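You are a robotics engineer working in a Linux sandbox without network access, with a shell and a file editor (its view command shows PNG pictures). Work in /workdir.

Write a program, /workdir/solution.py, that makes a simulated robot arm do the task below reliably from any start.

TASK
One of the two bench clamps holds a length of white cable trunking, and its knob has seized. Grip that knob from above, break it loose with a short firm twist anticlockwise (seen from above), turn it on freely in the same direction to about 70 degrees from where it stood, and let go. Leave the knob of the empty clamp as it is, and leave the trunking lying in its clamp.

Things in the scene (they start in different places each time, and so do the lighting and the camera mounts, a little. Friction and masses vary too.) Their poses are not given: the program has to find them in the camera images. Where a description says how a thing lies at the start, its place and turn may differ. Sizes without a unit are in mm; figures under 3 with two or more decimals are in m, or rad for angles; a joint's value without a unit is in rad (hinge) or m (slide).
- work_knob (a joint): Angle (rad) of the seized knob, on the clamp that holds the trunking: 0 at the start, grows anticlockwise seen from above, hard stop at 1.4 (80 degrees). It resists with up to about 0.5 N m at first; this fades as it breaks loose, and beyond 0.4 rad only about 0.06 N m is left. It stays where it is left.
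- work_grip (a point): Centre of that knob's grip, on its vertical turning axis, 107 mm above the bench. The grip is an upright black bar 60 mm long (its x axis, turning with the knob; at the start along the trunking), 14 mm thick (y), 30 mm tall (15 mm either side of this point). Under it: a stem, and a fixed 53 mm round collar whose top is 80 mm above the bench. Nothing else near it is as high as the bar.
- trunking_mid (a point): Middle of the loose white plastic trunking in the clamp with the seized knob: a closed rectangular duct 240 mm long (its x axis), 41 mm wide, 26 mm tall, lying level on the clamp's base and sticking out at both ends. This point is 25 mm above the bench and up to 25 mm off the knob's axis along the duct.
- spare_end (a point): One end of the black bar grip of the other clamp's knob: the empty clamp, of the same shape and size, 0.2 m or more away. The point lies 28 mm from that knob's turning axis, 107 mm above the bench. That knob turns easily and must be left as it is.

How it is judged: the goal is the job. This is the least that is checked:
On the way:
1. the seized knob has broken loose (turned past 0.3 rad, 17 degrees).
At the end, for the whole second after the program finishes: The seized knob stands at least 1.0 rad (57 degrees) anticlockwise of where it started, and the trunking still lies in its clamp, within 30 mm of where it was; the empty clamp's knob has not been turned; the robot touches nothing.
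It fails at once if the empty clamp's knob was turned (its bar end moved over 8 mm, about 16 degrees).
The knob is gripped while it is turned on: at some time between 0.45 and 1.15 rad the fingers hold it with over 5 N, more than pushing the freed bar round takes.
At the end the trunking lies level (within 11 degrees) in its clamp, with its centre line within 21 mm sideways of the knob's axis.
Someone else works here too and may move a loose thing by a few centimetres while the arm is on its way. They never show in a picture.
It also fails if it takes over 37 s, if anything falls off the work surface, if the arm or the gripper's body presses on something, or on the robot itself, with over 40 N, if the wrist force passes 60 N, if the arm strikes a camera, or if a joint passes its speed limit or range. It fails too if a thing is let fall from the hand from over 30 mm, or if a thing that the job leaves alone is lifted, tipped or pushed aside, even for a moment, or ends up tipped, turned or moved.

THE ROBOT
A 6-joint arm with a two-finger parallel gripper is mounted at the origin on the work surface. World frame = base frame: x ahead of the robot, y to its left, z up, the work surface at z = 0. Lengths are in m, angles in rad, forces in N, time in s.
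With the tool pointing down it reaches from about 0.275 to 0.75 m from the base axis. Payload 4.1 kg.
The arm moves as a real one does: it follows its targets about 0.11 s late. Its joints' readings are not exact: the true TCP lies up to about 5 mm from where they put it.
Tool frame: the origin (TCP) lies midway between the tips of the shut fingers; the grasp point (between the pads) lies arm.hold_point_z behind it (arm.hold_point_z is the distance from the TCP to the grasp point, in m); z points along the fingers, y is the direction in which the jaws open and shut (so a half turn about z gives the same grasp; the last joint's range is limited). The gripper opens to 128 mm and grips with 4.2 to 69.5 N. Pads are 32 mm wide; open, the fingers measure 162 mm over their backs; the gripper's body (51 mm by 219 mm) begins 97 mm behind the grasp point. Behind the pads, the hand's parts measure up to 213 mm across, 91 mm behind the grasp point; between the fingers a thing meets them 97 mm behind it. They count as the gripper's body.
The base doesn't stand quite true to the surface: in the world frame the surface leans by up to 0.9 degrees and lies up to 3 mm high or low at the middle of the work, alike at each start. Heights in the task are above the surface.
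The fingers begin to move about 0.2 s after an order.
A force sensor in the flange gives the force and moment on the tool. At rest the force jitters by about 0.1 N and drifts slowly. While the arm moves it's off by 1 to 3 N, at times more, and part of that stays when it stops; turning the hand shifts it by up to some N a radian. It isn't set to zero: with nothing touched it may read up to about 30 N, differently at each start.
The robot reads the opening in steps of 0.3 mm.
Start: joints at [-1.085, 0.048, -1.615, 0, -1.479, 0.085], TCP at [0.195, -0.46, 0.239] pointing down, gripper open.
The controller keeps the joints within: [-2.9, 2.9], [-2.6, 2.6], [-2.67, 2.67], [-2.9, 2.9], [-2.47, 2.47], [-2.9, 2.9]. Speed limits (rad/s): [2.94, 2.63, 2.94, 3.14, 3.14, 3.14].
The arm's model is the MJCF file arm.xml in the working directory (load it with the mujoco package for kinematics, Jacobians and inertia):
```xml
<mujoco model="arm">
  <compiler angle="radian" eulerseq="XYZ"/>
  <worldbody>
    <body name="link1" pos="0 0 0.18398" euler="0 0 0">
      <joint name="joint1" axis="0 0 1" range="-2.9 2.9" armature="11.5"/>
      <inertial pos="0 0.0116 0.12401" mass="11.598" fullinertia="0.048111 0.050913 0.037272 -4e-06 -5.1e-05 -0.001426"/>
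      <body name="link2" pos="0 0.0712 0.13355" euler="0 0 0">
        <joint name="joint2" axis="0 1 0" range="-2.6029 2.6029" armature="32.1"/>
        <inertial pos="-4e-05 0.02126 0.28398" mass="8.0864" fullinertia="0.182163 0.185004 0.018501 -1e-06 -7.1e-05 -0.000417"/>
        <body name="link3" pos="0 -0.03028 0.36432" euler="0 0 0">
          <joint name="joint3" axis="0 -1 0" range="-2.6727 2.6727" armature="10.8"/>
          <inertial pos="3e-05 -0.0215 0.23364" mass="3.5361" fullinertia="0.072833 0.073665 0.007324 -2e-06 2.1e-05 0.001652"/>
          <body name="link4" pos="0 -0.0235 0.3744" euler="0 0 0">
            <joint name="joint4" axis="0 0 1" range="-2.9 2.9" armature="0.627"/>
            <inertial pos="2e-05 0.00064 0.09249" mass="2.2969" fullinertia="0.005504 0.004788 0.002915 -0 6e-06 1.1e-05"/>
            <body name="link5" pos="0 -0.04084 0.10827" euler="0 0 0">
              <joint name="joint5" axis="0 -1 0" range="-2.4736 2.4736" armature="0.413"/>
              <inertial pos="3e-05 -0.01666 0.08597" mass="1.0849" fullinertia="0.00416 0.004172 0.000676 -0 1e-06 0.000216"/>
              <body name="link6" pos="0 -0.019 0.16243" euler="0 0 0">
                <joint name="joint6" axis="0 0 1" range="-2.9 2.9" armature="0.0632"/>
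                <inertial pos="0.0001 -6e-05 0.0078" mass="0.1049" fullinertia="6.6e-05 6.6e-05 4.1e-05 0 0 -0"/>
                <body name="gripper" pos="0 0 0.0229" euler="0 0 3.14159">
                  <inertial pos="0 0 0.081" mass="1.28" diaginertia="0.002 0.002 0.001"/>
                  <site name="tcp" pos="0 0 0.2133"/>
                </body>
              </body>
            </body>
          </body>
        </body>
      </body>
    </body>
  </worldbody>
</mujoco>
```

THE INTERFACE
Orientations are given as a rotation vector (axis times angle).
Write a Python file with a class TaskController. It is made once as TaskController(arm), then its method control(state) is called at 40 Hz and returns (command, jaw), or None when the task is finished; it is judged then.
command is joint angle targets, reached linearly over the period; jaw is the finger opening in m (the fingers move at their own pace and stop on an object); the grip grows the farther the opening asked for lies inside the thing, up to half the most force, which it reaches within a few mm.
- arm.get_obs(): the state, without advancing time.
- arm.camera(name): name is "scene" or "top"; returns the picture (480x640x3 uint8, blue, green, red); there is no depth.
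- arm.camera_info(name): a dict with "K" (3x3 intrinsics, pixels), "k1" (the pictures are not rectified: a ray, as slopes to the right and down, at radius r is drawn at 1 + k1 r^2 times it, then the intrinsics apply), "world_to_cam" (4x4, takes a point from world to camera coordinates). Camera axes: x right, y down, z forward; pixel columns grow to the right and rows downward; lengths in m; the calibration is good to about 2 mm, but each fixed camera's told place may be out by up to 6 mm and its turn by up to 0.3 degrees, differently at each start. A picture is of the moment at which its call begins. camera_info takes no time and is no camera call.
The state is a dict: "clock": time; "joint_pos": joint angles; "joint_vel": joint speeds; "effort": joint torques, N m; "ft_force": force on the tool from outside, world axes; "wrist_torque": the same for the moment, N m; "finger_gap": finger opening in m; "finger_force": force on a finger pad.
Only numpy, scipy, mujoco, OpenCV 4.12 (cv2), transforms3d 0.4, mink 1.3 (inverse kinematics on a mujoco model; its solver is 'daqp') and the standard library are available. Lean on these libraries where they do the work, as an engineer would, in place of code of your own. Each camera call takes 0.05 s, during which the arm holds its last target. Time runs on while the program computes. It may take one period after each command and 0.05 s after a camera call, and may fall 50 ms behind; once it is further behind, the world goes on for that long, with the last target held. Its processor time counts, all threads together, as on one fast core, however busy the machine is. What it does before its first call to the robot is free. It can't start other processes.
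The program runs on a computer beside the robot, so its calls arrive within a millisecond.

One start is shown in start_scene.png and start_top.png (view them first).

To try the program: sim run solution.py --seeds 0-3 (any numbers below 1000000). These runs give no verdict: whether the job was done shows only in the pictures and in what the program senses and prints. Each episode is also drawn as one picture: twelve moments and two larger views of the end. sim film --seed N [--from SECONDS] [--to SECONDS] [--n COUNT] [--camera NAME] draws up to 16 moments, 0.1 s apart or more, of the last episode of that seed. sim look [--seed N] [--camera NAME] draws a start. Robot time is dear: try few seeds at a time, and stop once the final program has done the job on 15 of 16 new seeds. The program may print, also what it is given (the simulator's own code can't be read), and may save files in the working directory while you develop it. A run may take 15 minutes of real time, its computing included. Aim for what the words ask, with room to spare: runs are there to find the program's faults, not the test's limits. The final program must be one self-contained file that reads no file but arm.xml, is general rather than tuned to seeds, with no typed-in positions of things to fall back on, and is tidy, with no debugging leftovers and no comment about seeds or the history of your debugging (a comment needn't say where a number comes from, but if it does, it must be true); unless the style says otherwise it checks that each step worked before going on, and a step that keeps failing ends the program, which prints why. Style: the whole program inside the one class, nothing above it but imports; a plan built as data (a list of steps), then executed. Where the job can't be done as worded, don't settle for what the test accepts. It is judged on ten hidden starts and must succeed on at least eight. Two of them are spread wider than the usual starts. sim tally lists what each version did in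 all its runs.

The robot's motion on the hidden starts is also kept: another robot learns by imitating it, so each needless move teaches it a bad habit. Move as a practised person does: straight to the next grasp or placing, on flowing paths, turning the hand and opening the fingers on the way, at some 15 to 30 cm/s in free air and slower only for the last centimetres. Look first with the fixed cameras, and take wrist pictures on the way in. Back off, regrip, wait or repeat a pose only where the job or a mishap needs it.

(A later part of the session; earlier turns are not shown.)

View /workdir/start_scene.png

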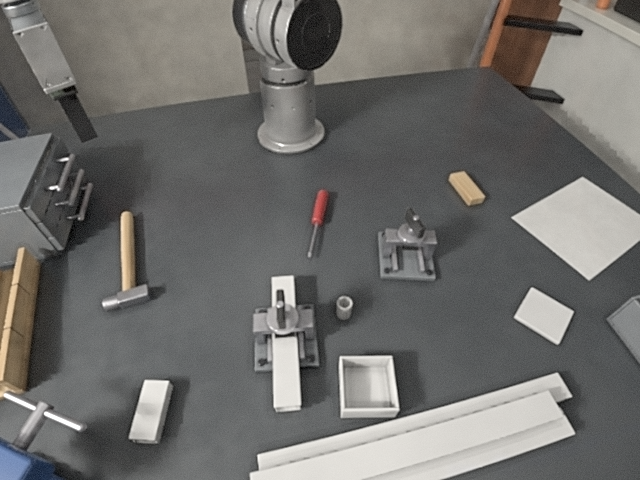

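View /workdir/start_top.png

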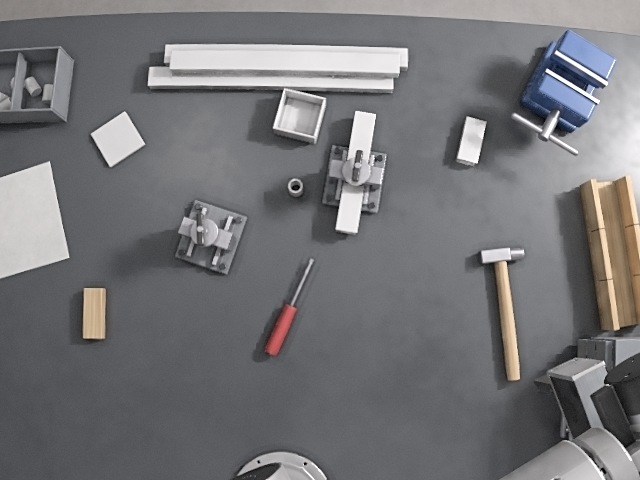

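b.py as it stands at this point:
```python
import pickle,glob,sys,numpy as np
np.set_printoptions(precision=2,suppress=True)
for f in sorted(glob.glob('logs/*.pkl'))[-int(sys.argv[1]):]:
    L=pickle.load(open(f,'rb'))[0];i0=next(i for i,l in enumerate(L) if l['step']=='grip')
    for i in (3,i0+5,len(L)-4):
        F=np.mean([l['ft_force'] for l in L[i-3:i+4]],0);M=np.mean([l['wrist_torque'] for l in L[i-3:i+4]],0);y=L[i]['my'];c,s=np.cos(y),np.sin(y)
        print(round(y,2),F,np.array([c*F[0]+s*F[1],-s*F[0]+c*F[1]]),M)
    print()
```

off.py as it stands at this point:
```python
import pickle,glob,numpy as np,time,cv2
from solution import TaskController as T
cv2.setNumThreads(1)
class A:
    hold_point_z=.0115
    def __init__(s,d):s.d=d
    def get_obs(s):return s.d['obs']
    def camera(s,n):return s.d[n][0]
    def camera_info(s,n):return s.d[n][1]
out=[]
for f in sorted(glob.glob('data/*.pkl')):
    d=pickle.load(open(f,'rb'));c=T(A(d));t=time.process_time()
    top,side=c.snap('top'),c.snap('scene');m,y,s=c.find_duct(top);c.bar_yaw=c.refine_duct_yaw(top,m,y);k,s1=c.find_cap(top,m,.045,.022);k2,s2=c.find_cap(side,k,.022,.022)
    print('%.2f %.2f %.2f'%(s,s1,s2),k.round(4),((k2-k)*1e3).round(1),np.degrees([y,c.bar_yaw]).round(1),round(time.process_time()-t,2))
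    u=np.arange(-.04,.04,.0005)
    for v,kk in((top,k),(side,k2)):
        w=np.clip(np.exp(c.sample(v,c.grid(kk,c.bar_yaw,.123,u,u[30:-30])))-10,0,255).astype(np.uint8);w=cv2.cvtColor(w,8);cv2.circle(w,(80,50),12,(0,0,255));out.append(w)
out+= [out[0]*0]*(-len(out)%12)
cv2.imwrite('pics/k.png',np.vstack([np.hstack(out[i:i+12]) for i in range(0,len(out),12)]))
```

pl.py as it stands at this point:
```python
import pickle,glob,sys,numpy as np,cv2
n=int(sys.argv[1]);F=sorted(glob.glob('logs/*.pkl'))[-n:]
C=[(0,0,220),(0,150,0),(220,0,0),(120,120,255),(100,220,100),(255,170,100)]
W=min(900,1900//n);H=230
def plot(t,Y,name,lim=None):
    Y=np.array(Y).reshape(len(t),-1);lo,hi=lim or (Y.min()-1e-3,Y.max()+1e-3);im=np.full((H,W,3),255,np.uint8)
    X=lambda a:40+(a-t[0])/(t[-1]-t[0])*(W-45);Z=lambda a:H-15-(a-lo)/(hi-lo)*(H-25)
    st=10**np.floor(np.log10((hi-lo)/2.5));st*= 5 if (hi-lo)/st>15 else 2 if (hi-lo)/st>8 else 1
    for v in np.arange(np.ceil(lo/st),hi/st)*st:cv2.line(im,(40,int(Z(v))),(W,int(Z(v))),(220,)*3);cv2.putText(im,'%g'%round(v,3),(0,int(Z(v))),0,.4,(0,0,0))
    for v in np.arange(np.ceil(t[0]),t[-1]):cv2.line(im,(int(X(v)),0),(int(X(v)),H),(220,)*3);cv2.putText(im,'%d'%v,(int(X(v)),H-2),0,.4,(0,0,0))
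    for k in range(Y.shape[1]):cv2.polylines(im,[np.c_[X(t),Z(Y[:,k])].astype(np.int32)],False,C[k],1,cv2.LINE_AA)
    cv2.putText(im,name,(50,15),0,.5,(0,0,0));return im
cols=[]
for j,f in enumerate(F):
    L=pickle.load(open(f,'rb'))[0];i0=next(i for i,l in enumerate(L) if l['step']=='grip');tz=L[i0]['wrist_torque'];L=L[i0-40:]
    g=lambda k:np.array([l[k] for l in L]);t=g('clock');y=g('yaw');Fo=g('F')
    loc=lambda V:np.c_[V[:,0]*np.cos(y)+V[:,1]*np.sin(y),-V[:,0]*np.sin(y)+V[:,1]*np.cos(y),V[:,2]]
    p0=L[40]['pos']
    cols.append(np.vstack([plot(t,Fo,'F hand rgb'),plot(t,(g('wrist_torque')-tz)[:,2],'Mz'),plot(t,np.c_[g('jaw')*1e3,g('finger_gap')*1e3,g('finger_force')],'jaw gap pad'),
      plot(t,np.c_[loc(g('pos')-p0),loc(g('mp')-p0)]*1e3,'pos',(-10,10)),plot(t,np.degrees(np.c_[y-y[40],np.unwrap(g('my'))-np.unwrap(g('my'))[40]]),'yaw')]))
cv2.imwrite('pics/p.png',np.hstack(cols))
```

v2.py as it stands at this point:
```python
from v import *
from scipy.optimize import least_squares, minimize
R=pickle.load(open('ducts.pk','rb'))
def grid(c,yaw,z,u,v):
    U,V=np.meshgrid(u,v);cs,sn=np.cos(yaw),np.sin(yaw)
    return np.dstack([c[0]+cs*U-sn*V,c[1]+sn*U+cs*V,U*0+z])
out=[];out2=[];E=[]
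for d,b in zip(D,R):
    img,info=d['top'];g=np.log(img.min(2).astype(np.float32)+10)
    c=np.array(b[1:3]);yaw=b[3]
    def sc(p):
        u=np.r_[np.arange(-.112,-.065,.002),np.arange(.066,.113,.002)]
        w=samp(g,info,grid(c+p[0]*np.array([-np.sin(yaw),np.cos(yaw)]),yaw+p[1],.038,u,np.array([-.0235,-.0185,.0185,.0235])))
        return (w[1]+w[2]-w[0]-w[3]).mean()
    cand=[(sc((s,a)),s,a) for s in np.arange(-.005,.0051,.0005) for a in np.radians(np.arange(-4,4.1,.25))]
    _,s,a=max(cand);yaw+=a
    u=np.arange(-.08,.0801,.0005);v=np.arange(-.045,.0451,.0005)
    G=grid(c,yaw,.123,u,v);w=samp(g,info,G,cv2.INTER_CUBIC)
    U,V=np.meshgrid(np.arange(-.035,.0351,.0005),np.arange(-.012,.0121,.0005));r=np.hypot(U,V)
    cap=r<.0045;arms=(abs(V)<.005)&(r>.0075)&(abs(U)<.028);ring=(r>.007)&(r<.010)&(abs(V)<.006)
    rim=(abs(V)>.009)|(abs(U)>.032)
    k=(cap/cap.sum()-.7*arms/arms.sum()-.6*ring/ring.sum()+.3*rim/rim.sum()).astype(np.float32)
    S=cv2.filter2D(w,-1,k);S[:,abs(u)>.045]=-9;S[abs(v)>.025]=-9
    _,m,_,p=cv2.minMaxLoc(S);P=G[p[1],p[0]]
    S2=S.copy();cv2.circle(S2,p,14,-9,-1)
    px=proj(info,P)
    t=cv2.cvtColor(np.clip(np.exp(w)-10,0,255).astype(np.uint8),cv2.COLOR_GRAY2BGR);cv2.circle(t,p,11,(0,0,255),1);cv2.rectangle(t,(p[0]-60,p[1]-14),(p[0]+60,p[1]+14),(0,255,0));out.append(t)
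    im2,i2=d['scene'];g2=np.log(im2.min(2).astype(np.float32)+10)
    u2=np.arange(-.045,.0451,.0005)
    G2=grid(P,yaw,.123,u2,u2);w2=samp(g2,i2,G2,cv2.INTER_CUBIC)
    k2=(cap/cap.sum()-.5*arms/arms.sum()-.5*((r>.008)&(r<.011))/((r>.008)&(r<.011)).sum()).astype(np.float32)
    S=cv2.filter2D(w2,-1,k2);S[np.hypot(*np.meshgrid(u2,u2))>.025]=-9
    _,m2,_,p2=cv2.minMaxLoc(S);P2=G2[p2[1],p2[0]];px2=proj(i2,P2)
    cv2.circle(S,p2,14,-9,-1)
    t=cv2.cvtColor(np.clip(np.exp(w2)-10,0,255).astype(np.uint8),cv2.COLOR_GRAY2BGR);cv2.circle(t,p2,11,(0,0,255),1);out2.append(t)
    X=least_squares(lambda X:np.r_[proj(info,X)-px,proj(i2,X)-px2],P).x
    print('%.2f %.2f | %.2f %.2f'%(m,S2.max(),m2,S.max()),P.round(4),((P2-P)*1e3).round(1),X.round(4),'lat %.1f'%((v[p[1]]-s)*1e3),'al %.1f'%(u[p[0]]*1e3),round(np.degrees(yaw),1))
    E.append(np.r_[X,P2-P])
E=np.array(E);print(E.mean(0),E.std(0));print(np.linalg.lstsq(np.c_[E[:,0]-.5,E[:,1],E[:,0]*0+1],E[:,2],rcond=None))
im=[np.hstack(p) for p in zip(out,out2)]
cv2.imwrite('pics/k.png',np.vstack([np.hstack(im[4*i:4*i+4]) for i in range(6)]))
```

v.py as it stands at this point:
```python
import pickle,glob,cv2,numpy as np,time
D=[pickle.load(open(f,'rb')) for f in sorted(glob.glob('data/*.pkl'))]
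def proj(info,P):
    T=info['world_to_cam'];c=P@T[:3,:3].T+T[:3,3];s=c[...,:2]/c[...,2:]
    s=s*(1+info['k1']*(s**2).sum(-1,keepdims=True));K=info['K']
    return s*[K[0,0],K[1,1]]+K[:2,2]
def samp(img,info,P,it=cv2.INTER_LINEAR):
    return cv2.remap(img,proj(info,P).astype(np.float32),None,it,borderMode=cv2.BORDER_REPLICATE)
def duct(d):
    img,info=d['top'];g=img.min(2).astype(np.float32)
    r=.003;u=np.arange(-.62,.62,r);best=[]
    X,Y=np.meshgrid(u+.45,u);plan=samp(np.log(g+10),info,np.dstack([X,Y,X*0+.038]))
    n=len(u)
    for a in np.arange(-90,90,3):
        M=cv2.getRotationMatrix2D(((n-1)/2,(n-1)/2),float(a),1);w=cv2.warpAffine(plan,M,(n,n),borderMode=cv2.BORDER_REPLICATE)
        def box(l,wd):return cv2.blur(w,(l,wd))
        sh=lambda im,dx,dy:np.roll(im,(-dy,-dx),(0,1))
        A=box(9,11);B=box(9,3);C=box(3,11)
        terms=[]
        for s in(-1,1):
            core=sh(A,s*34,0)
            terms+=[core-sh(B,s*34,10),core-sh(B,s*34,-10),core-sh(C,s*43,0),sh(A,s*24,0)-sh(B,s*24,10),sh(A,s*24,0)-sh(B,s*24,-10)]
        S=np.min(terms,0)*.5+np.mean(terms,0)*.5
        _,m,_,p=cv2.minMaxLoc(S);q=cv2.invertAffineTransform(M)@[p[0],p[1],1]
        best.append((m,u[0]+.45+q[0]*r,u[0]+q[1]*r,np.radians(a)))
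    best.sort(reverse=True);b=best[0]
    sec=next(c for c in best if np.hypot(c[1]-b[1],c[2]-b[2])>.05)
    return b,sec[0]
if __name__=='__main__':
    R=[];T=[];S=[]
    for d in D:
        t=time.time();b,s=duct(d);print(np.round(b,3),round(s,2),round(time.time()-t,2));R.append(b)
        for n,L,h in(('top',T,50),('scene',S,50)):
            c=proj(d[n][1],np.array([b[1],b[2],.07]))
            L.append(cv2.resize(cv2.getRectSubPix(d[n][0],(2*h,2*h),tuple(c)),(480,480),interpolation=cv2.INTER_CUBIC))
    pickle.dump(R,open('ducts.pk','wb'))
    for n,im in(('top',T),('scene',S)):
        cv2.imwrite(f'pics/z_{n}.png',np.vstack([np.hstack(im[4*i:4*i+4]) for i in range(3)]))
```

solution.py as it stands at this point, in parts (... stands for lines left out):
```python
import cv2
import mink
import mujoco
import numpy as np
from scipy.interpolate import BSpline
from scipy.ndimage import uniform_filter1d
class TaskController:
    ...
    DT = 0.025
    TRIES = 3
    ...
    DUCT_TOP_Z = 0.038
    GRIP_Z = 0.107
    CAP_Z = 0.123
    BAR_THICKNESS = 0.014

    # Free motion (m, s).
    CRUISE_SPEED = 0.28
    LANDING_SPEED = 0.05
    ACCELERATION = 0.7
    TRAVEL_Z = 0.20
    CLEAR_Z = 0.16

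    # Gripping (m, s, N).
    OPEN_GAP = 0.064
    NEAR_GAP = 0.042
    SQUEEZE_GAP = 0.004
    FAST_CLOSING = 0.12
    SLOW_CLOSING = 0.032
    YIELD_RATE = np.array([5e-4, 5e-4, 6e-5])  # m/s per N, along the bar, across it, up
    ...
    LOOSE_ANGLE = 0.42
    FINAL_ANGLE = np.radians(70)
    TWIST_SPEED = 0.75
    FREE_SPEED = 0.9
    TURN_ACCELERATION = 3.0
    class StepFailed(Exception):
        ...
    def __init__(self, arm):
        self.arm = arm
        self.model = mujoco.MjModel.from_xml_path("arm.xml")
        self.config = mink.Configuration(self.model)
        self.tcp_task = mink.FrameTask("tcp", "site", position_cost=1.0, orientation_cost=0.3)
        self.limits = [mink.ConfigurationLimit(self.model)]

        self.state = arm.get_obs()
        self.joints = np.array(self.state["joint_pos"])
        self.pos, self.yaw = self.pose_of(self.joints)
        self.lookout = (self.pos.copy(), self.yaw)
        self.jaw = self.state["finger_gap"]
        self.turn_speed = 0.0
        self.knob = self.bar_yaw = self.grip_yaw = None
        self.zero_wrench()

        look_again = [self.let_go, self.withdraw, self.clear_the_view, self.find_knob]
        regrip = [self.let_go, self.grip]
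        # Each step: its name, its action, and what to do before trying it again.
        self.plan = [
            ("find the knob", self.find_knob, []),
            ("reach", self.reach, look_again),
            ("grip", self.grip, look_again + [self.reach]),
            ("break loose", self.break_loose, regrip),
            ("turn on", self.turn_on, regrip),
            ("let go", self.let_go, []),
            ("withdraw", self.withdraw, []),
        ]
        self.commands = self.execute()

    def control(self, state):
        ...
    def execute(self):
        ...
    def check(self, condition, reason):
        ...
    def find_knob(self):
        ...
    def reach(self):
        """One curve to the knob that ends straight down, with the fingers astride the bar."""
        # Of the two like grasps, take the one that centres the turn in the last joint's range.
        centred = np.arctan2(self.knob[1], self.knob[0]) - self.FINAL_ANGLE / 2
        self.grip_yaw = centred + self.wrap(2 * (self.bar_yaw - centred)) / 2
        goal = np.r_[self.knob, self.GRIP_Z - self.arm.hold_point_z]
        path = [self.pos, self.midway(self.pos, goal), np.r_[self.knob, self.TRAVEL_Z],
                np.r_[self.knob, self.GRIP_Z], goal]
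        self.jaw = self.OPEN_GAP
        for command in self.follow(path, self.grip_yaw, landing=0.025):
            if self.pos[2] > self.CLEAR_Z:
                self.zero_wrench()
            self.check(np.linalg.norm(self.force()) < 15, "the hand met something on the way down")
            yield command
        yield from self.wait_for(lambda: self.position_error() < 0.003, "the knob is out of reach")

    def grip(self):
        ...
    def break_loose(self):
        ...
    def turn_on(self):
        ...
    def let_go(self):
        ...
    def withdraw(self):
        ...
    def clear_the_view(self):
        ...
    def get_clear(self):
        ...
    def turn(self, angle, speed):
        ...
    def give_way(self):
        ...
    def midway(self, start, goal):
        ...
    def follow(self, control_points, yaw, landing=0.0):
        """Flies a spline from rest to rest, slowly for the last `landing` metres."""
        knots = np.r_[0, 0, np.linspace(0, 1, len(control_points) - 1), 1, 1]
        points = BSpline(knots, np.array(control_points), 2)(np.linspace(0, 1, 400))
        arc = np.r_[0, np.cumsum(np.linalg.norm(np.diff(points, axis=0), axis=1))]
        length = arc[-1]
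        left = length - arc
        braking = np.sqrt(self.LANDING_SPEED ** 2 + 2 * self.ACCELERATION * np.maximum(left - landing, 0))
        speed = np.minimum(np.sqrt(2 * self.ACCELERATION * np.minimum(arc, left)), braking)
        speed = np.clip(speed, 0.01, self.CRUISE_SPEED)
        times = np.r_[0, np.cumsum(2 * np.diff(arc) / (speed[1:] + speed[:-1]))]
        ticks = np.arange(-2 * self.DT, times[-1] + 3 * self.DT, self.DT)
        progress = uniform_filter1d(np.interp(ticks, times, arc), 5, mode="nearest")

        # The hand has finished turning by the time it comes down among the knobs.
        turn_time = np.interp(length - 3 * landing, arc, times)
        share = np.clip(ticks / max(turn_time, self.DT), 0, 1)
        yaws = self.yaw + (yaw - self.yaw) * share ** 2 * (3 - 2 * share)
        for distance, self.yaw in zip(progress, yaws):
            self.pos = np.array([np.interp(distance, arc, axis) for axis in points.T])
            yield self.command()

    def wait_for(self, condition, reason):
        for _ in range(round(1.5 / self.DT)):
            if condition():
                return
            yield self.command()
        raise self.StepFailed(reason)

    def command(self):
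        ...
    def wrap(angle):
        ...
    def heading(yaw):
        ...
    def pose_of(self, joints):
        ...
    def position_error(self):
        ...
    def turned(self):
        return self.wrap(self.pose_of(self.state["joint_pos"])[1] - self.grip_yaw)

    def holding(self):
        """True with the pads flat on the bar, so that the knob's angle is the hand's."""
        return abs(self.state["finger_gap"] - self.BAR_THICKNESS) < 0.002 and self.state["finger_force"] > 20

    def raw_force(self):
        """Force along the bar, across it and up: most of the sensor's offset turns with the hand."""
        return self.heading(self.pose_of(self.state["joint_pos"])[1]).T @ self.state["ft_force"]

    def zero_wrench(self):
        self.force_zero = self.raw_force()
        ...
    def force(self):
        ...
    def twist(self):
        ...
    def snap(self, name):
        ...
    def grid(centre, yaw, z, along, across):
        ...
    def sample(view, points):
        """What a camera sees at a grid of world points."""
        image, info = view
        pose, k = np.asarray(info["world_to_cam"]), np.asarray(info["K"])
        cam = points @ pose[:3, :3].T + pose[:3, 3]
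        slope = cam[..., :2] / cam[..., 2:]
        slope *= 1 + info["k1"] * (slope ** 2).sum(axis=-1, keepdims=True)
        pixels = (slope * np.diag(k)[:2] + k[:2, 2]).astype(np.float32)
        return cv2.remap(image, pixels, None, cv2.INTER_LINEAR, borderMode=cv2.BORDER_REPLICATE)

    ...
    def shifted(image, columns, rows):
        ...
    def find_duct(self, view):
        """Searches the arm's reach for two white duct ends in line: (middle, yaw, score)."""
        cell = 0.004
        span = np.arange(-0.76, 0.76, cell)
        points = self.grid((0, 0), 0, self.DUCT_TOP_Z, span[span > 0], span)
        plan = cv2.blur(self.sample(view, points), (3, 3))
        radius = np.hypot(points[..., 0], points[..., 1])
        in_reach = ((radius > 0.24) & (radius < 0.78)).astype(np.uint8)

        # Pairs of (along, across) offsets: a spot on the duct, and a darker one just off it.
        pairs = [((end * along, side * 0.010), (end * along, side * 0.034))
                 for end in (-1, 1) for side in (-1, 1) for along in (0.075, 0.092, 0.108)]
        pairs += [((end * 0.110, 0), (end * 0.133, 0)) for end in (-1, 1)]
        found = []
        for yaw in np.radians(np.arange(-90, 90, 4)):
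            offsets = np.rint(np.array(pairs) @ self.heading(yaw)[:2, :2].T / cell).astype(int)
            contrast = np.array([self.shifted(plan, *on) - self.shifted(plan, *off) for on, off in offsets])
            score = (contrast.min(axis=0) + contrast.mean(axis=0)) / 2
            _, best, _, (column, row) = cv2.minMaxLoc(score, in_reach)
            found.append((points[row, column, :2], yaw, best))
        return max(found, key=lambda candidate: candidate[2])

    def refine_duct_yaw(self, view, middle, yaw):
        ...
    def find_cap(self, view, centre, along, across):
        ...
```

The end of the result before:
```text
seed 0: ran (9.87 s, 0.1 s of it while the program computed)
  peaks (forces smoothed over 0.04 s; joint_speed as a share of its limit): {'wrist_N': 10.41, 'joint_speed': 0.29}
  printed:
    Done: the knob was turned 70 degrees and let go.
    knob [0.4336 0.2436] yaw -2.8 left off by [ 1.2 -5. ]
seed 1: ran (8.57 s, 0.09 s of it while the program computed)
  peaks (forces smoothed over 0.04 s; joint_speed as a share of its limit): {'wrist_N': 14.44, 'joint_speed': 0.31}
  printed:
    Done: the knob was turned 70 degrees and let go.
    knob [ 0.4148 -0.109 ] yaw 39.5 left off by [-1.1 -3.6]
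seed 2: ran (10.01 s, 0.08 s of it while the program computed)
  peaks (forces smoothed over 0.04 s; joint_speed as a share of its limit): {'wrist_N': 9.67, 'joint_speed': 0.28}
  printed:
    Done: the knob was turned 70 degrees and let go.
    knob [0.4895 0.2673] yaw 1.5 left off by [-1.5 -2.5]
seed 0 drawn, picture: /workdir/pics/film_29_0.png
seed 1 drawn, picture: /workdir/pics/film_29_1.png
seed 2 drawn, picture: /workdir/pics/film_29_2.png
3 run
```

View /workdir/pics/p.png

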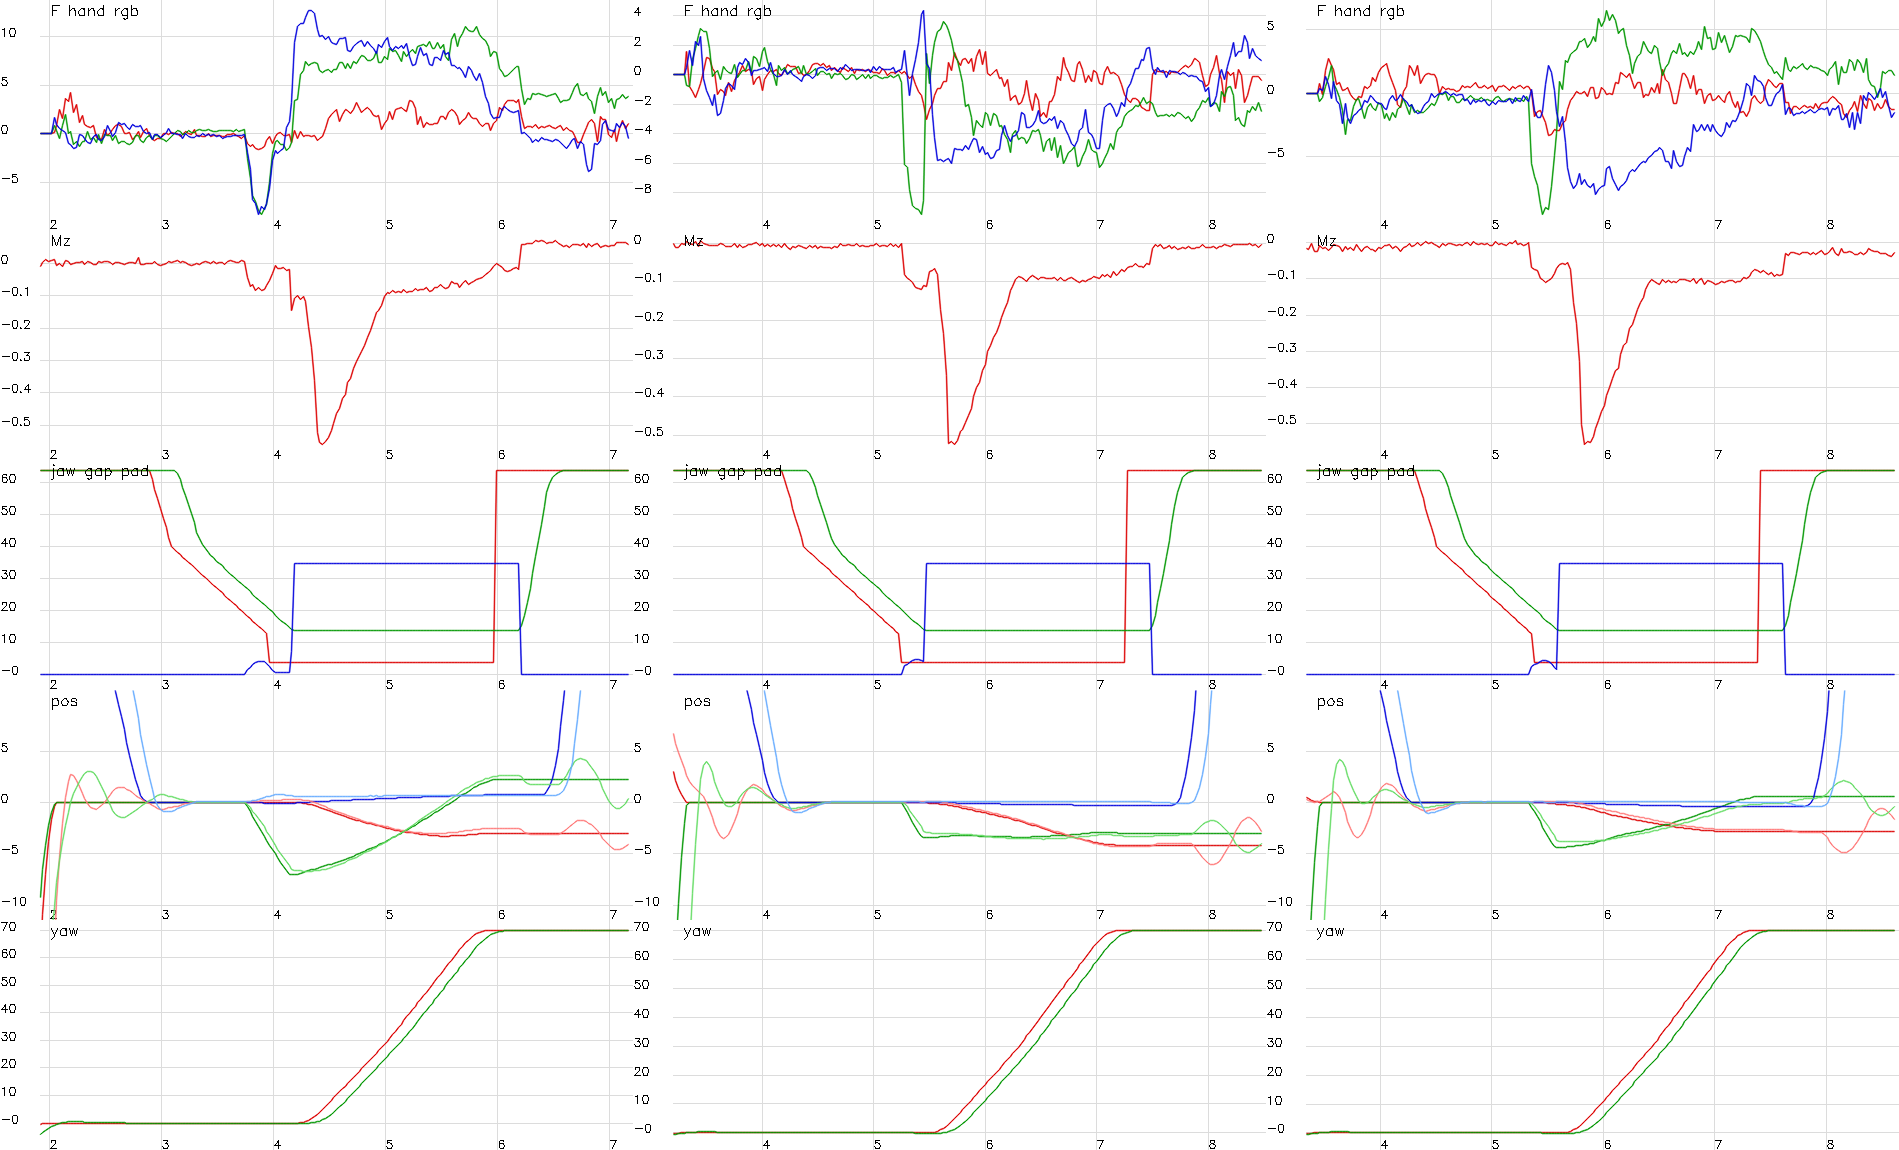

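```bash
cd /workdir; python3 - <<'E'
s=open('solution.py').read()
s=s.replace("""    ACCELERATION = 0.7
    TRAVEL_Z = 0.20
""","""    ACCELERATION = 0.9
    BLEND_TIME = 0.4
    TRAVEL_Z = 0.23
""")
a=s.index("        ticks = np.arange(-2");b=s.index("    def wait_for")
s=s[:a]+'''        ticks = np.arange(-self.BLEND_TIME / 2, times[-1] + self.BLEND_TIME / 2 + self.DT, self.DT)

        # The hand has finished turning by the time it comes down among the knobs.
        turn_time = np.interp(length - 3 * landing, arc, times)
        poses = np.column_stack([np.interp(ticks, times, axis) for axis in points.T]
                                + [np.interp(ticks, [0, turn_time], [self.yaw, yaw])])
        # A moving average rounds off the changes of speed, which would set the arm swaying.
        for pose in uniform_filter1d(poses, round(self.BLEND_TIME / self.DT), axis=0, mode="nearest"):
            self.pos, self.yaw = pose[:3], pose[3]
            yield self.command()

'''+s[b:]
s=s.replace("landing=0.025","landing=0.015")
open('solution.py','w').write(s)
E
cat > kin.py <<'E'
# offline: path shape, joint range and speed over a wide spread of knob poses; detector runner-up scores
import pickle,glob,numpy as np,cv2
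from solution import TaskController as T
exec(open('off.py').read().split('out=[]')[0])
D=[pickle.load(open(f,'rb')) for f in sorted(glob.glob('data/*.pkl'))]
worst=np.zeros(6);qm=np.zeros(6);R=[]
for r in(.3,.45,.6,.74):
 for b in(-.8,-.4,0,.4,.8):
  for y in np.radians([-88,-60,-30,0,30,60,88]):
    c=T(A(D[0]));c.state=dict(c.state);c.knob=r*np.array([np.cos(b),np.sin(b)]);c.bar_yaw=y;Q=[c.joints];P=[]
    c.force=lambda:np.zeros(3)
    for q,j in c.reach():Q.append(q);P.append(c.pos);c.state['joint_pos']=q
    ye=c.wrap(c.pose_of(q)[1]-c.grip_yaw);n=len(Q);y0=c.yaw
    for a in np.linspace(0,c.FINAL_ANGLE,55):c.yaw=y0+a;Q.append(c.command()[0])
    Q=np.array(Q);P=np.array(P);worst=np.maximum(worst,abs(np.diff(Q,axis=0)).max(0)*40);qm=np.maximum(qm,abs(Q).max(0))
    off=np.linalg.norm(P[:,:2]-c.knob,axis=1)
    R.append((n/40,off[P[:,2]<.14].max(),P[off>.03,2].min(),np.hypot(P[:,0],P[:,1]).min(),abs(ye),np.linalg.norm(np.diff(P,axis=0),axis=1).max()*40))
print(worst.round(2),qm.round(2));print(np.min(R,0).round(4),np.max(R,0).round(4))
o=[]
for d in D:
    c=T(A(d));top=c.snap('top');m,y,s=c.find_duct(top)
    import v
    px=v.proj(top[1],c.grid(m,y,.038,np.array([-.13,.13]),np.array([-.03,.03]))).reshape(-1,2)[[0,1,3,2]]
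    im=top[0].copy();cv2.fillPoly(im,[px.astype(np.int32)],float(np.median(im)));o.append(c.find_duct((im,top[1]))[2])
print(np.round(o,2))
E
python3 kin.py
cat > ba.py <<'E'
import pickle,glob,sys,numpy as np,cv2,v
out=[]
for f in sorted(glob.glob('logs/*.pkl'))[-int(sys.argv[1]):]:
    L,end,st,k,y=pickle.load(open(f,'rb'));info=st['scene'][1];c=v.proj(info,np.r_[k,.07])
    a,b=[cv2.resize(cv2.getRectSubPix(im[0],(130,130),tuple(c)),(390,390),interpolation=cv2.INTER_CUBIC) for im in(st['scene'],end['scene'])]
    for im,ang in((a,y),(b,y+np.radians(70))):
        e=np.array([np.cos(ang),np.sin(ang),0])*.03;P=(v.proj(info,np.r_[k,.122]+np.array([-e,e]))-c+64.5)*3+1
        for p in P:cv2.circle(im,tuple(p.astype(int)),3,(0,0,255),-1)
    df=cv2.resize(np.clip(cv2.absdiff(st['top'][0],end['top'][0]).astype(int)*3,0,255).astype(np.uint8),(520,390))
    out.append(np.hstack([a,b,df]))
cv2.imwrite('pics/ba.png',np.vstack(out))
E
cat solution.py logtail.py > dbg.py; sim run dbg.py --seeds 100-103; python3 pl.py 4; python3 ba.py 4
```

View /workdir/pics/p.png

View /workdir/pics/ba.png

```text
[1.06 0.69 0.89 0.   0.55 1.96] [1.09 0.8  2.35 0.   1.62 2.24]
[2.05   0.     0.1997 0.264  0.     0.2784] [5.275e+00 3.000e-04 2.199e-01 5.000e-01 0.000e+00 2.800e-01]
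[0.43 0.29 0.4  0.47 0.41 0.46 0.47 0.42 0.37 0.63 0.53 0.51 0.43 0.37
 0.62 0.42 0.36 0.39 0.55 0.63 0.45 0.62 0.48 0.58]
seed 100: ran (10.21 s, 0.08 s of it while the program computed)
  peaks (forces smoothed over 0.04 s; joint_speed as a share of its limit): {'wrist_N': 7.8, 'joint_speed': 0.29}
  printed:
    Done: the knob was turned 70 degrees and let go.
    knob [0.574  0.2153] yaw -20.5 left off by [-0.  -2.3]
seed 101: ran (8.89 s, 0.09 s of it while the program computed)
  peaks (forces smoothed over 0.04 s; joint_speed as a share of its limit): {'wrist_N': 14.94, 'joint_speed': 0.29}
  printed:
    Done: the knob was turned 70 degrees and let go.
    knob [ 0.55   -0.2324] yaw 2.5 left off by [-3.  -3.6]
seed 102: ran (10.19 s, 0.17 s of it while the program computed)
  peaks (forces smoothed over 0.04 s; joint_speed as a share of its limit): {'wrist_N': 11.77, 'joint_speed': 0.29}
  printed:
    Done: the knob was turned 70 degrees and let go.
    knob [0.4497 0.2317] yaw 1.2 left off by [ 0.3 -4.6]
seed 103: ran (8.49 s, 0.09 s of it while the program computed)
  peaks (forces smoothed over 0.04 s; joint_speed as a share of its limit): {'wrist_N': 12.16, 'joint_speed': 0.51}
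  printed:
    Done: the knob was turned 70 degrees and let go.
    knob [ 0.4733 -0.3347] yaw 20.5 left off by [-1.7 -0.8]
seed 100 drawn, picture: /workdir/pics/film_33_100.png
seed 101 drawn, picture: /workdir/pics/film_33_101.png
seed 102 drawn, picture: /workdir/pics/film_33_102.png
seed 103 drawn, picture: /workdir/pics/film_33_103.png
4 run
```

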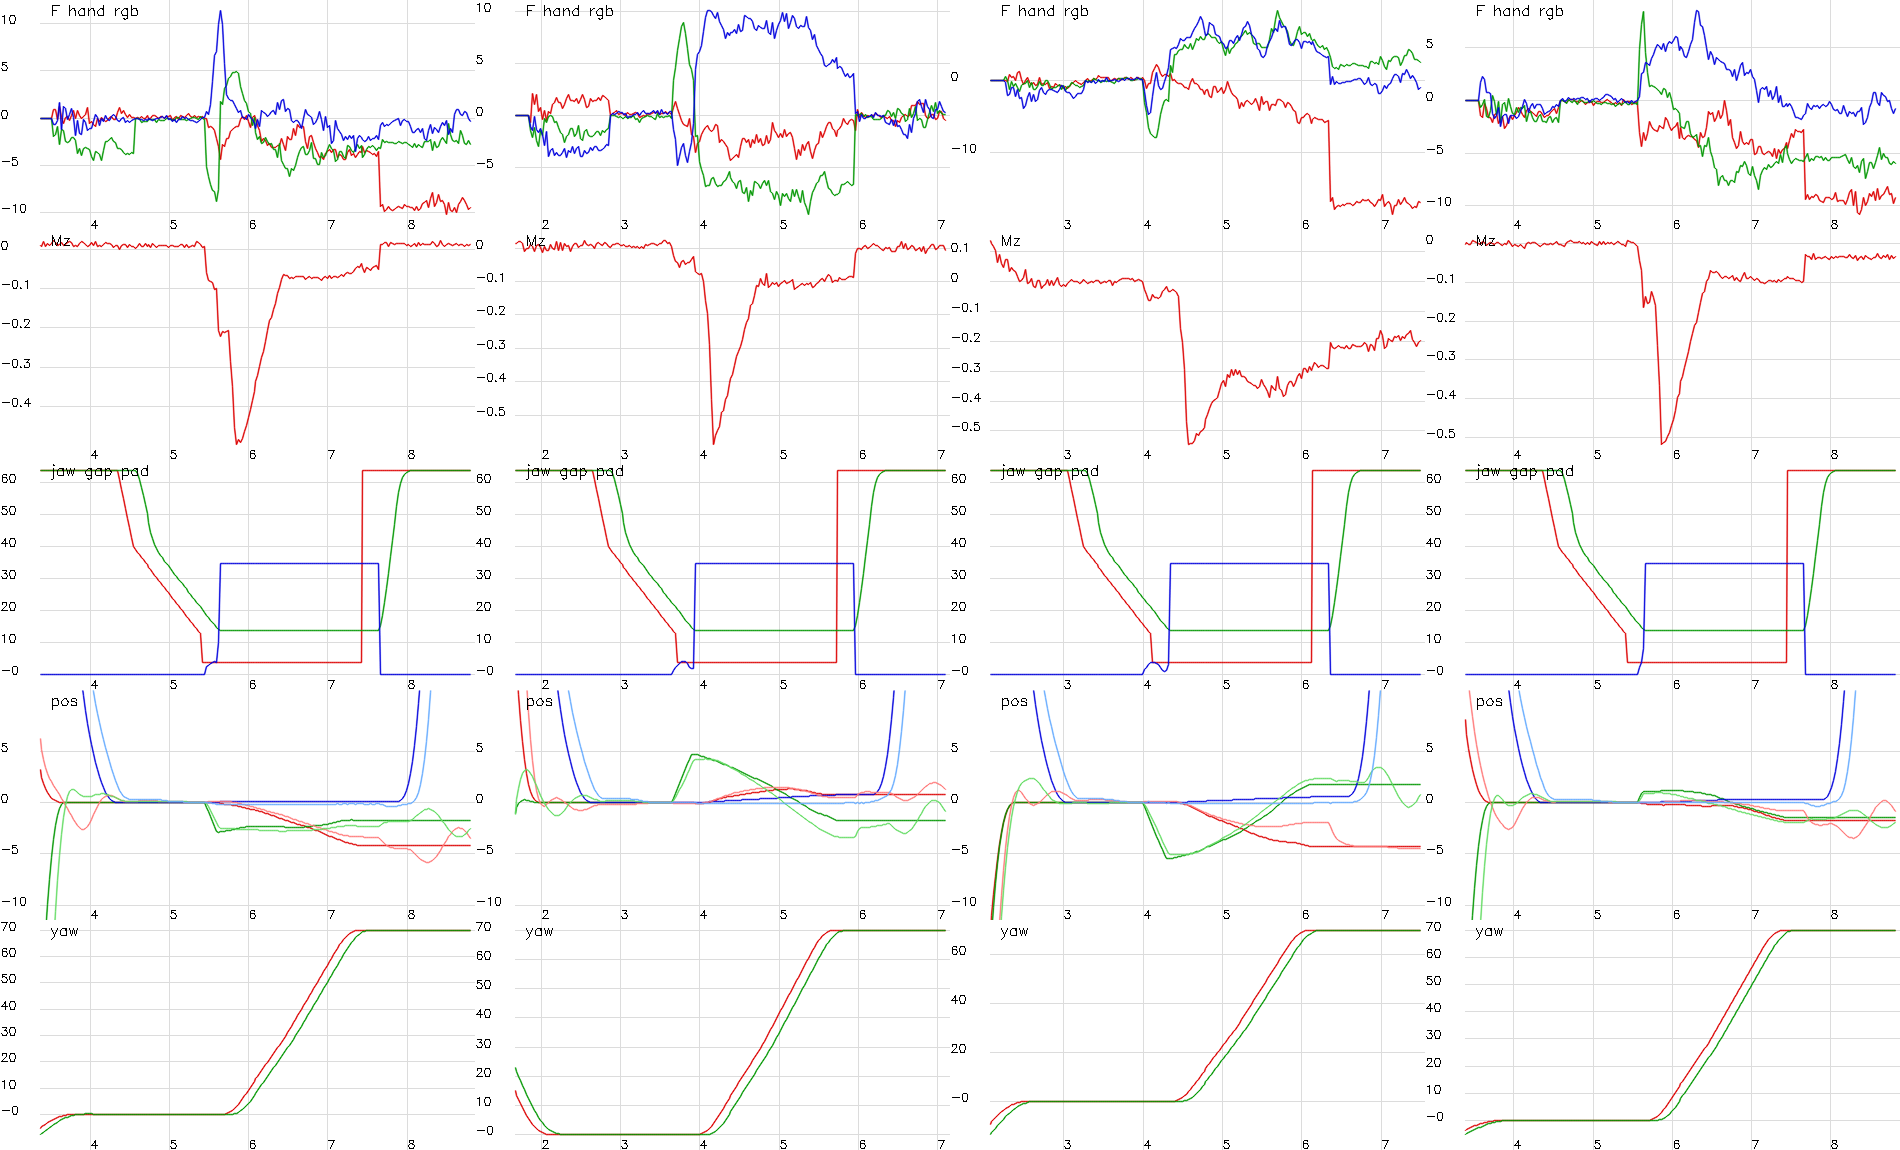

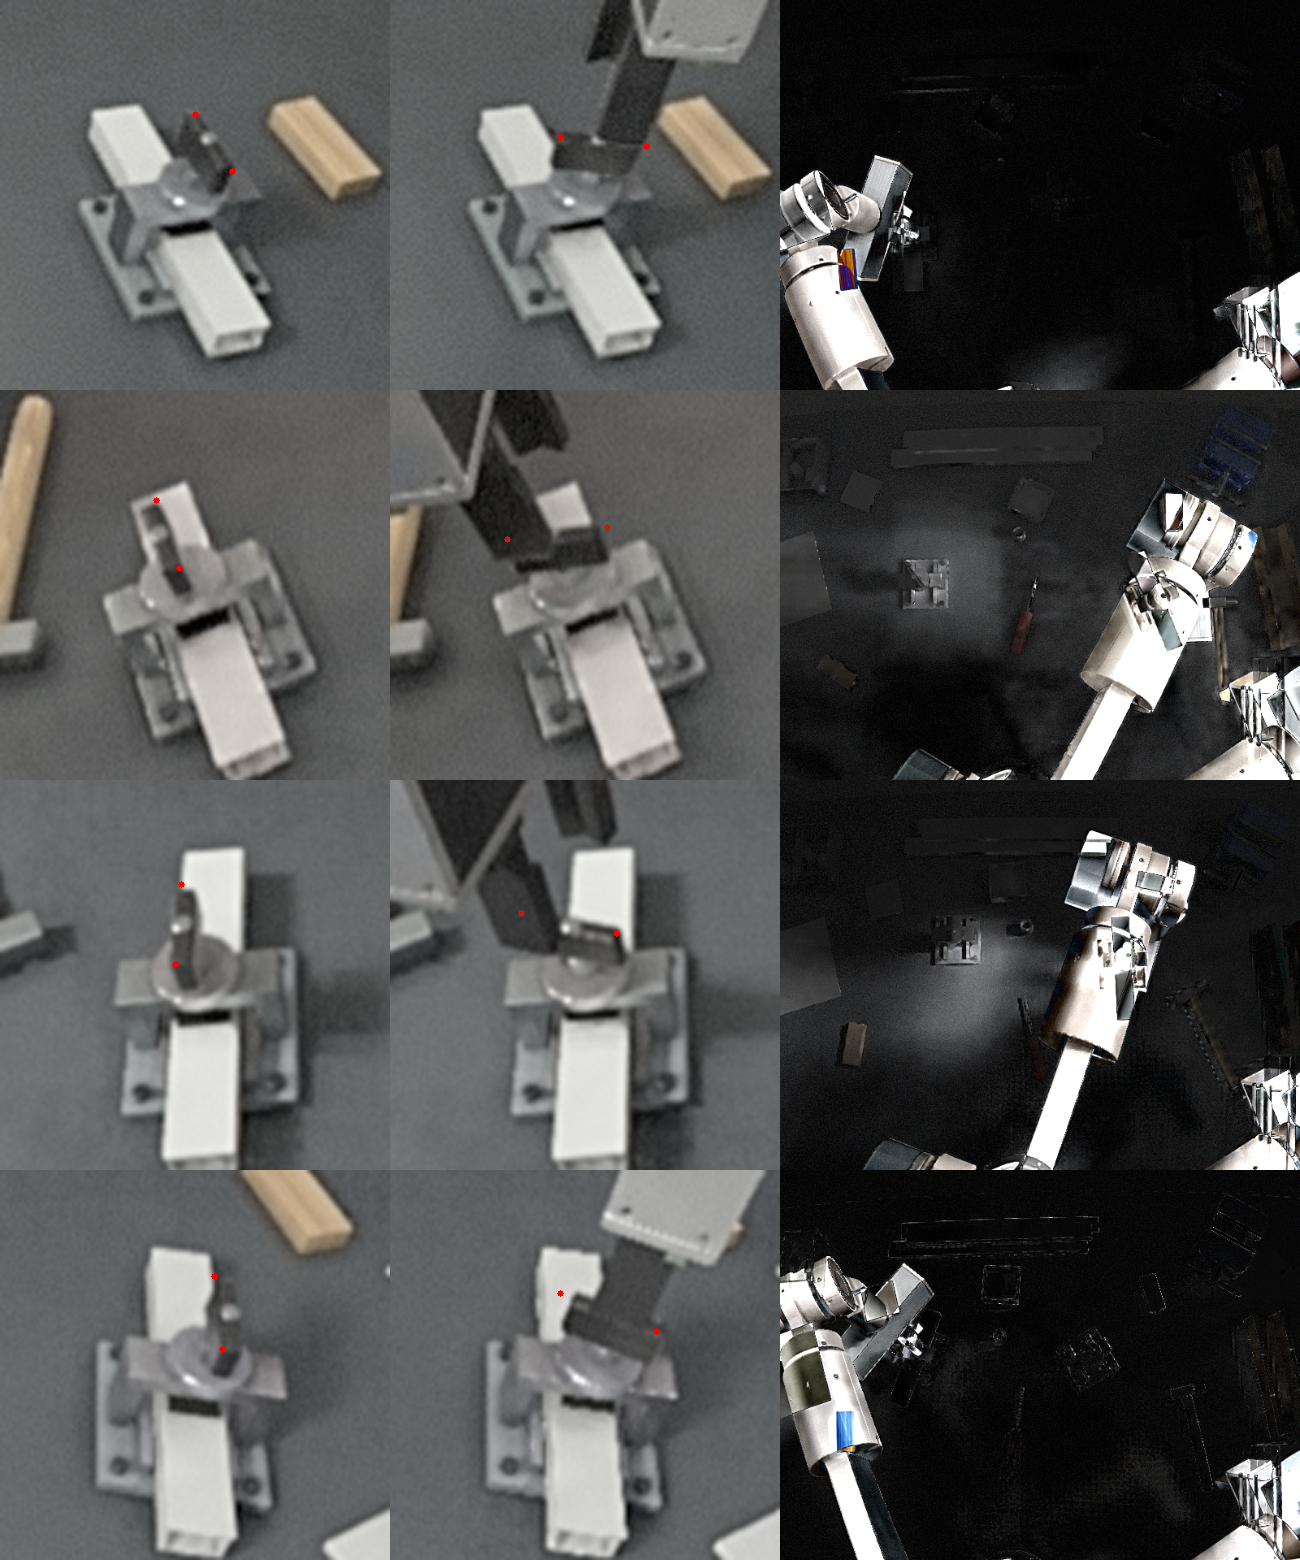

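```bash
cd /workdir; cat > b.py <<'E'
import pickle,glob,sys,numpy as np
np.set_printoptions(precision=1,suppress=True)
for f in sorted(glob.glob('logs/*.pkl'))[2:]:
    L=pickle.load(open(f,'rb'))[0];i0=next(i for i,l in enumerate(L) if l['step']=='grip')
    F=[];Y=[];Q=[]
    for i in (2,i0+10,len(L)-3):
        m=np.mean([l['ft_force'] for l in L[i-2:i+3]],0);F.append(m[0]+1j*m[1]);Y.append(L[i]['my']);Q.append(L[i]['joint_pos'][5])
    F=np.array(F);e=np.exp(1j*np.array(Y));A=np.c_[e*0+1,e];x,r,*_=np.linalg.lstsq(A,F,rcond=None)
    b=(F[1]-F[0])*np.conj(e[1]-e[0])/(abs(e[1]-e[0])**2+.1)
    print(np.array(Y),np.array(Q),F,'a,b',x,'res',np.sqrt(r),'err world %.1f tool %.1f fit %.1f'%(abs(F[2]-F[1]),abs(F[2]-F[1]*e[2]/e[1]),abs(F[2]-F[1]-b*(e[2]-e[1]))))
E
python3 b.py; cat > ru.py <<'E'
import pickle,glob,numpy as np,cv2,v
from solution import TaskController as T
exec(open('off.py').read().split('out=[]')[0])
for f in sorted(glob.glob('data/*.pkl')):
    d=pickle.load(open(f,'rb'));c=T(A(d));top=c.snap('top');m,y,s=c.find_duct(top);c.bar_yaw=y;s1=c.find_cap(top,m,.045,.022)[1]
    px=v.proj(top[1],c.grid(m,y,.038,np.array([-.13,.13]),np.array([-.03,.03]))).reshape(-1,2)[[0,1,3,2]]
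    im=top[0].copy();cv2.fillPoly(im,[px.astype(np.int32)],float(np.median(im)));m2,y2,s2=c.find_duct((im,top[1]));c.bar_yaw=y2
    print('%.2f %.2f | %.2f %.2f'%(s,s1,s2,c.find_cap(top,m2,.045,.022)[1]),m2.round(2),round(np.degrees(y2)))
E
python3 ru.py
```

```text
[-1.2  0.7  1.9] [ 0.1 -0.8 -2.1] [ 0.7-5.9j  1. +0.2j -3.5+0.3j] a,b [-1.4-2.8j  3.7+0.8j] res [0.1] err world 4.4 tool 3.6 fit 0.3
[-1.2 -0.   1.2] [ 0.1  0.6 -0.6] [ 3.3+5.8j -2.1+4.j  -2.5-2.3j] a,b [ 2.1+0.5j -4.3+3.2j] res [0.1] err world 6.3 tool 2.6 fit 0.7
[-1.2  0.   1.2] [ 0.1  0.5 -0.7] [-0.3-1.9j  0.2-0.4j -1.8-0.7j] a,b [-1.1-1.5j  0.9+0.8j] res [0.7] err world 1.9 tool 2.3 fit 1.4
[-1.2  0.   1.2] [ 0.1  0.5 -0.7] [6.1-4.9j 6.8-5.5j 6.8-4.8j] a,b [6.5-4.8j 0.1-0.4j] res [0.4] err world 0.7 tool 9.3 fit 0.9
[-1.2 -2.8 -1.6] [0.1 2.2 1. ] [ 1.6+0.j  -0.6-1.6j  1.6-0.8j] a,b [-0.2+0.2j  1. +1.6j] res [0.2] err world 2.3 tool 0.4 fit 0.4
[-1.2  0.   1.3] [ 0.1 -0.4 -1.6] [6.6-10.9j 4.7-13.4j 6.1-16.j ] a,b [ 7.3-13.5j -2.7 +0.3j] res [0.2] err world 2.9 tool 17.8 fit 0.2
[-1.2 -0.4  0.9] [ 0.1  0.8 -0.4] [7.2-8.8j 8.5-7.9j 8.9-5.3j] a,b [6.9-6.5j 2.1-0.7j] res [0.3] err world 2.6 tool 10.7 fit 0.9
0.77 0.78 | 0.43 0.44 [ 0.32 -0.62] -14
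0.72 0.69 | 0.29 0.47 [ 0.11 -0.62] 10
0.84 0.65 | 0.40 0.55 [ 0.34 -0.62] -22
0.76 0.78 | 0.47 0.32 [ 0.3  -0.64] -10
0.76 0.59 | 0.41 0.28 [ 0.33 -0.63] -14
0.81 0.68 | 0.46 -0.03 [ 0.14 -0.7 ] 22
0.69 0.71 | 0.47 0.44 [ 0.31 -0.63] -10
0.82 0.59 | 0.42 0.48 [ 0.34 -0.62] -14
0.79 0.76 | 0.37 0.32 [ 0.29 -0.65] -74
0.80 0.72 | 0.63 0.89 [ 0.34 -0.62] -22
0.72 0.69 | 0.53 0.71 [ 0.32 -0.62] -18
0.73 0.69 | 0.51 0.69 [ 0.32 -0.62] -22
0.72 0.68 | 0.43 0.52 [ 0.32 -0.62] -18
0.79 0.71 | 0.37 0.63 [ 0.3  -0.64] -78
0.76 0.68 | 0.62 0.83 [ 0.32 -0.62] -22
0.79 0.74 | 0.42 0.38 [ 0.29 -0.65] -78
0.70 0.69 | 0.36 0.48 [ 0.37 -0.64] -14
0.67 0.63 | 0.39 0.43 [ 0.28 -0.64] -78
0.74 0.55 | 0.55 0.85 [ 0.33 -0.61] -22
0.78 0.62 | 0.63 0.46 [ 0.33 -0.62] -22
0.72 0.61 | 0.45 0.40 [ 0.3  -0.64] -14
0.73 0.64 | 0.62 0.52 [ 0.31 -0.63] -14
0.80 0.75 | 0.48 0.19 [ 0.28 -0.65] -82
0.82 0.79 | 0.58 0.51 [ 0.31 -0.63] -18
```

```bash
cd /workdir; python3 - <<'E'
s=open('solution.py').read()
a=s.index("    def raw_force");b=s.index("    def twist")
s=s[:a]+'''    def level_reading(self):
        """The sensor's horizontal force and the hand's direction, both as complex numbers."""
        return complex(*self.state["ft_force"][:2]), np.exp(1j * self.pose_of(self.state["joint_pos"])[1])

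    def zero_wrench(self):
        """Takes the reading as zero. How it has changed since the start shows the part of the
        offset that turns with the hand; a small turn says little, hence the damping."""
        force, direction = self.level_reading()
        change, swing = force - self.first_reading[0], direction - self.first_reading[1]
        self.turning_offset = change * np.conj(swing) / (abs(swing) ** 2 + 0.2)
        self.fixed_offset = force - self.turning_offset * direction
        self.lift_zero = self.state["ft_force"][2]
        self.twist_zero = self.state["wrist_torque"][2]

    def force(self):
        """The force on the hand: along the bar, across it, up."""
        force, direction = self.level_reading()
        level = (force - self.fixed_offset) / direction - self.turning_offset
        return np.array([level.real, level.imag, self.state["ft_force"][2] - self.lift_zero])

'''+s[b:]
s=s.replace("""None
        self.zero_wrench()
""","""None
        self.first_reading = self.level_reading()
        self.zero_wrench()
""")
s=s.replace('''"""What a camera sees at a grid of world points."""''','''"""What a camera sees at a grid of world points; zero outside its picture."""''')
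s=s.replace("cv2.INTER_LINEAR, borderMode=cv2.BORDER_REPLICATE)","cv2.INTER_LINEAR)")
s=s.replace("""        plan = cv2.blur(self.sample(view, points), (3, 3))
        radius = np.hypot(points[..., 0], points[..., 1])
        in_reach = ((radius > 0.24) & (radius < 0.78)).astype(np.uint8)
""","""        bench = self.sample(view, points)
        in_view = cv2.erode((bench > 0).astype(np.uint8), np.ones((35, 35), np.uint8))
        radius = np.hypot(points[..., 0], points[..., 1])
        searched = in_view * ((radius > 0.24) & (radius < 0.78))
        bench = cv2.blur(np.where(bench > 0, bench, bench.max()), (3, 3))
""")
s=s.replace("self.shifted(plan, *on) - self.shifted(plan, *off)","self.shifted(bench, *on) - self.shifted(bench, *off)").replace("minMaxLoc(score, in_reach)","minMaxLoc(score, searched)")
s=s.replace("np.where(bench > 0, bench, bench.max())","np.where(bench > 0, bench, np.median(bench[bench > 0]))")
open('solution.py','w').write(s)
E
python3 ru.py
```

```text
0.77 0.78 | 0.43 0.82 [ 0.32 -0.62] -14
0.72 0.69 | 0.25 0.27 [ 0.15 -0.6 ] 10
0.84 0.65 | 0.38 0.49 [ 0.34 -0.62] -22
0.76 0.78 | 0.47 1.65 [ 0.3  -0.64] -10
0.76 0.59 | 0.34 0.54 [ 0.28 -0.58] 22
0.81 0.68 | 0.40 0.95 [ 0.35 -0.63] -14
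0.69 0.71 | 0.47 0.44 [ 0.31 -0.63] -10
0.82 0.59 | 0.35 0.34 [ 0.29 -0.56] 34
0.79 0.76 | 0.33 0.57 [ 0.29 -0.63] -18
0.80 0.72 | 0.63 0.89 [ 0.34 -0.62] -22
0.72 0.69 | 0.30 0.68 [ 0.31 -0.58] 10
0.73 0.69 | 0.51 1.31 [ 0.32 -0.62] -22
0.72 0.68 | 0.43 0.52 [ 0.32 -0.62] -18
0.79 0.71 | 0.32 0.49 [ 0.32 -0.62] -10
0.76 0.68 | 0.62 0.83 [ 0.32 -0.62] -22
0.79 0.74 | 0.34 0.18 [ 0.29 -0.49] 78
0.70 0.69 | 0.25 0.37 [ 0.26 -0.57] -58
0.67 0.63 | 0.24 0.12 [ 0.34 -0.51] -26
0.74 0.55 | 0.59 0.85 [ 0.33 -0.61] -22
0.78 0.62 | 0.63 0.46 [ 0.33 -0.62] -22
0.72 0.61 | 0.45 0.40 [ 0.3  -0.64] -14
0.73 0.64 | 0.62 0.97 [ 0.31 -0.63] -14
0.80 0.75 | 0.25 0.12 [ 0.47 -0.6 ] 34
0.82 0.79 | 0.58 0.51 [ 0.31 -0.63] -18
```

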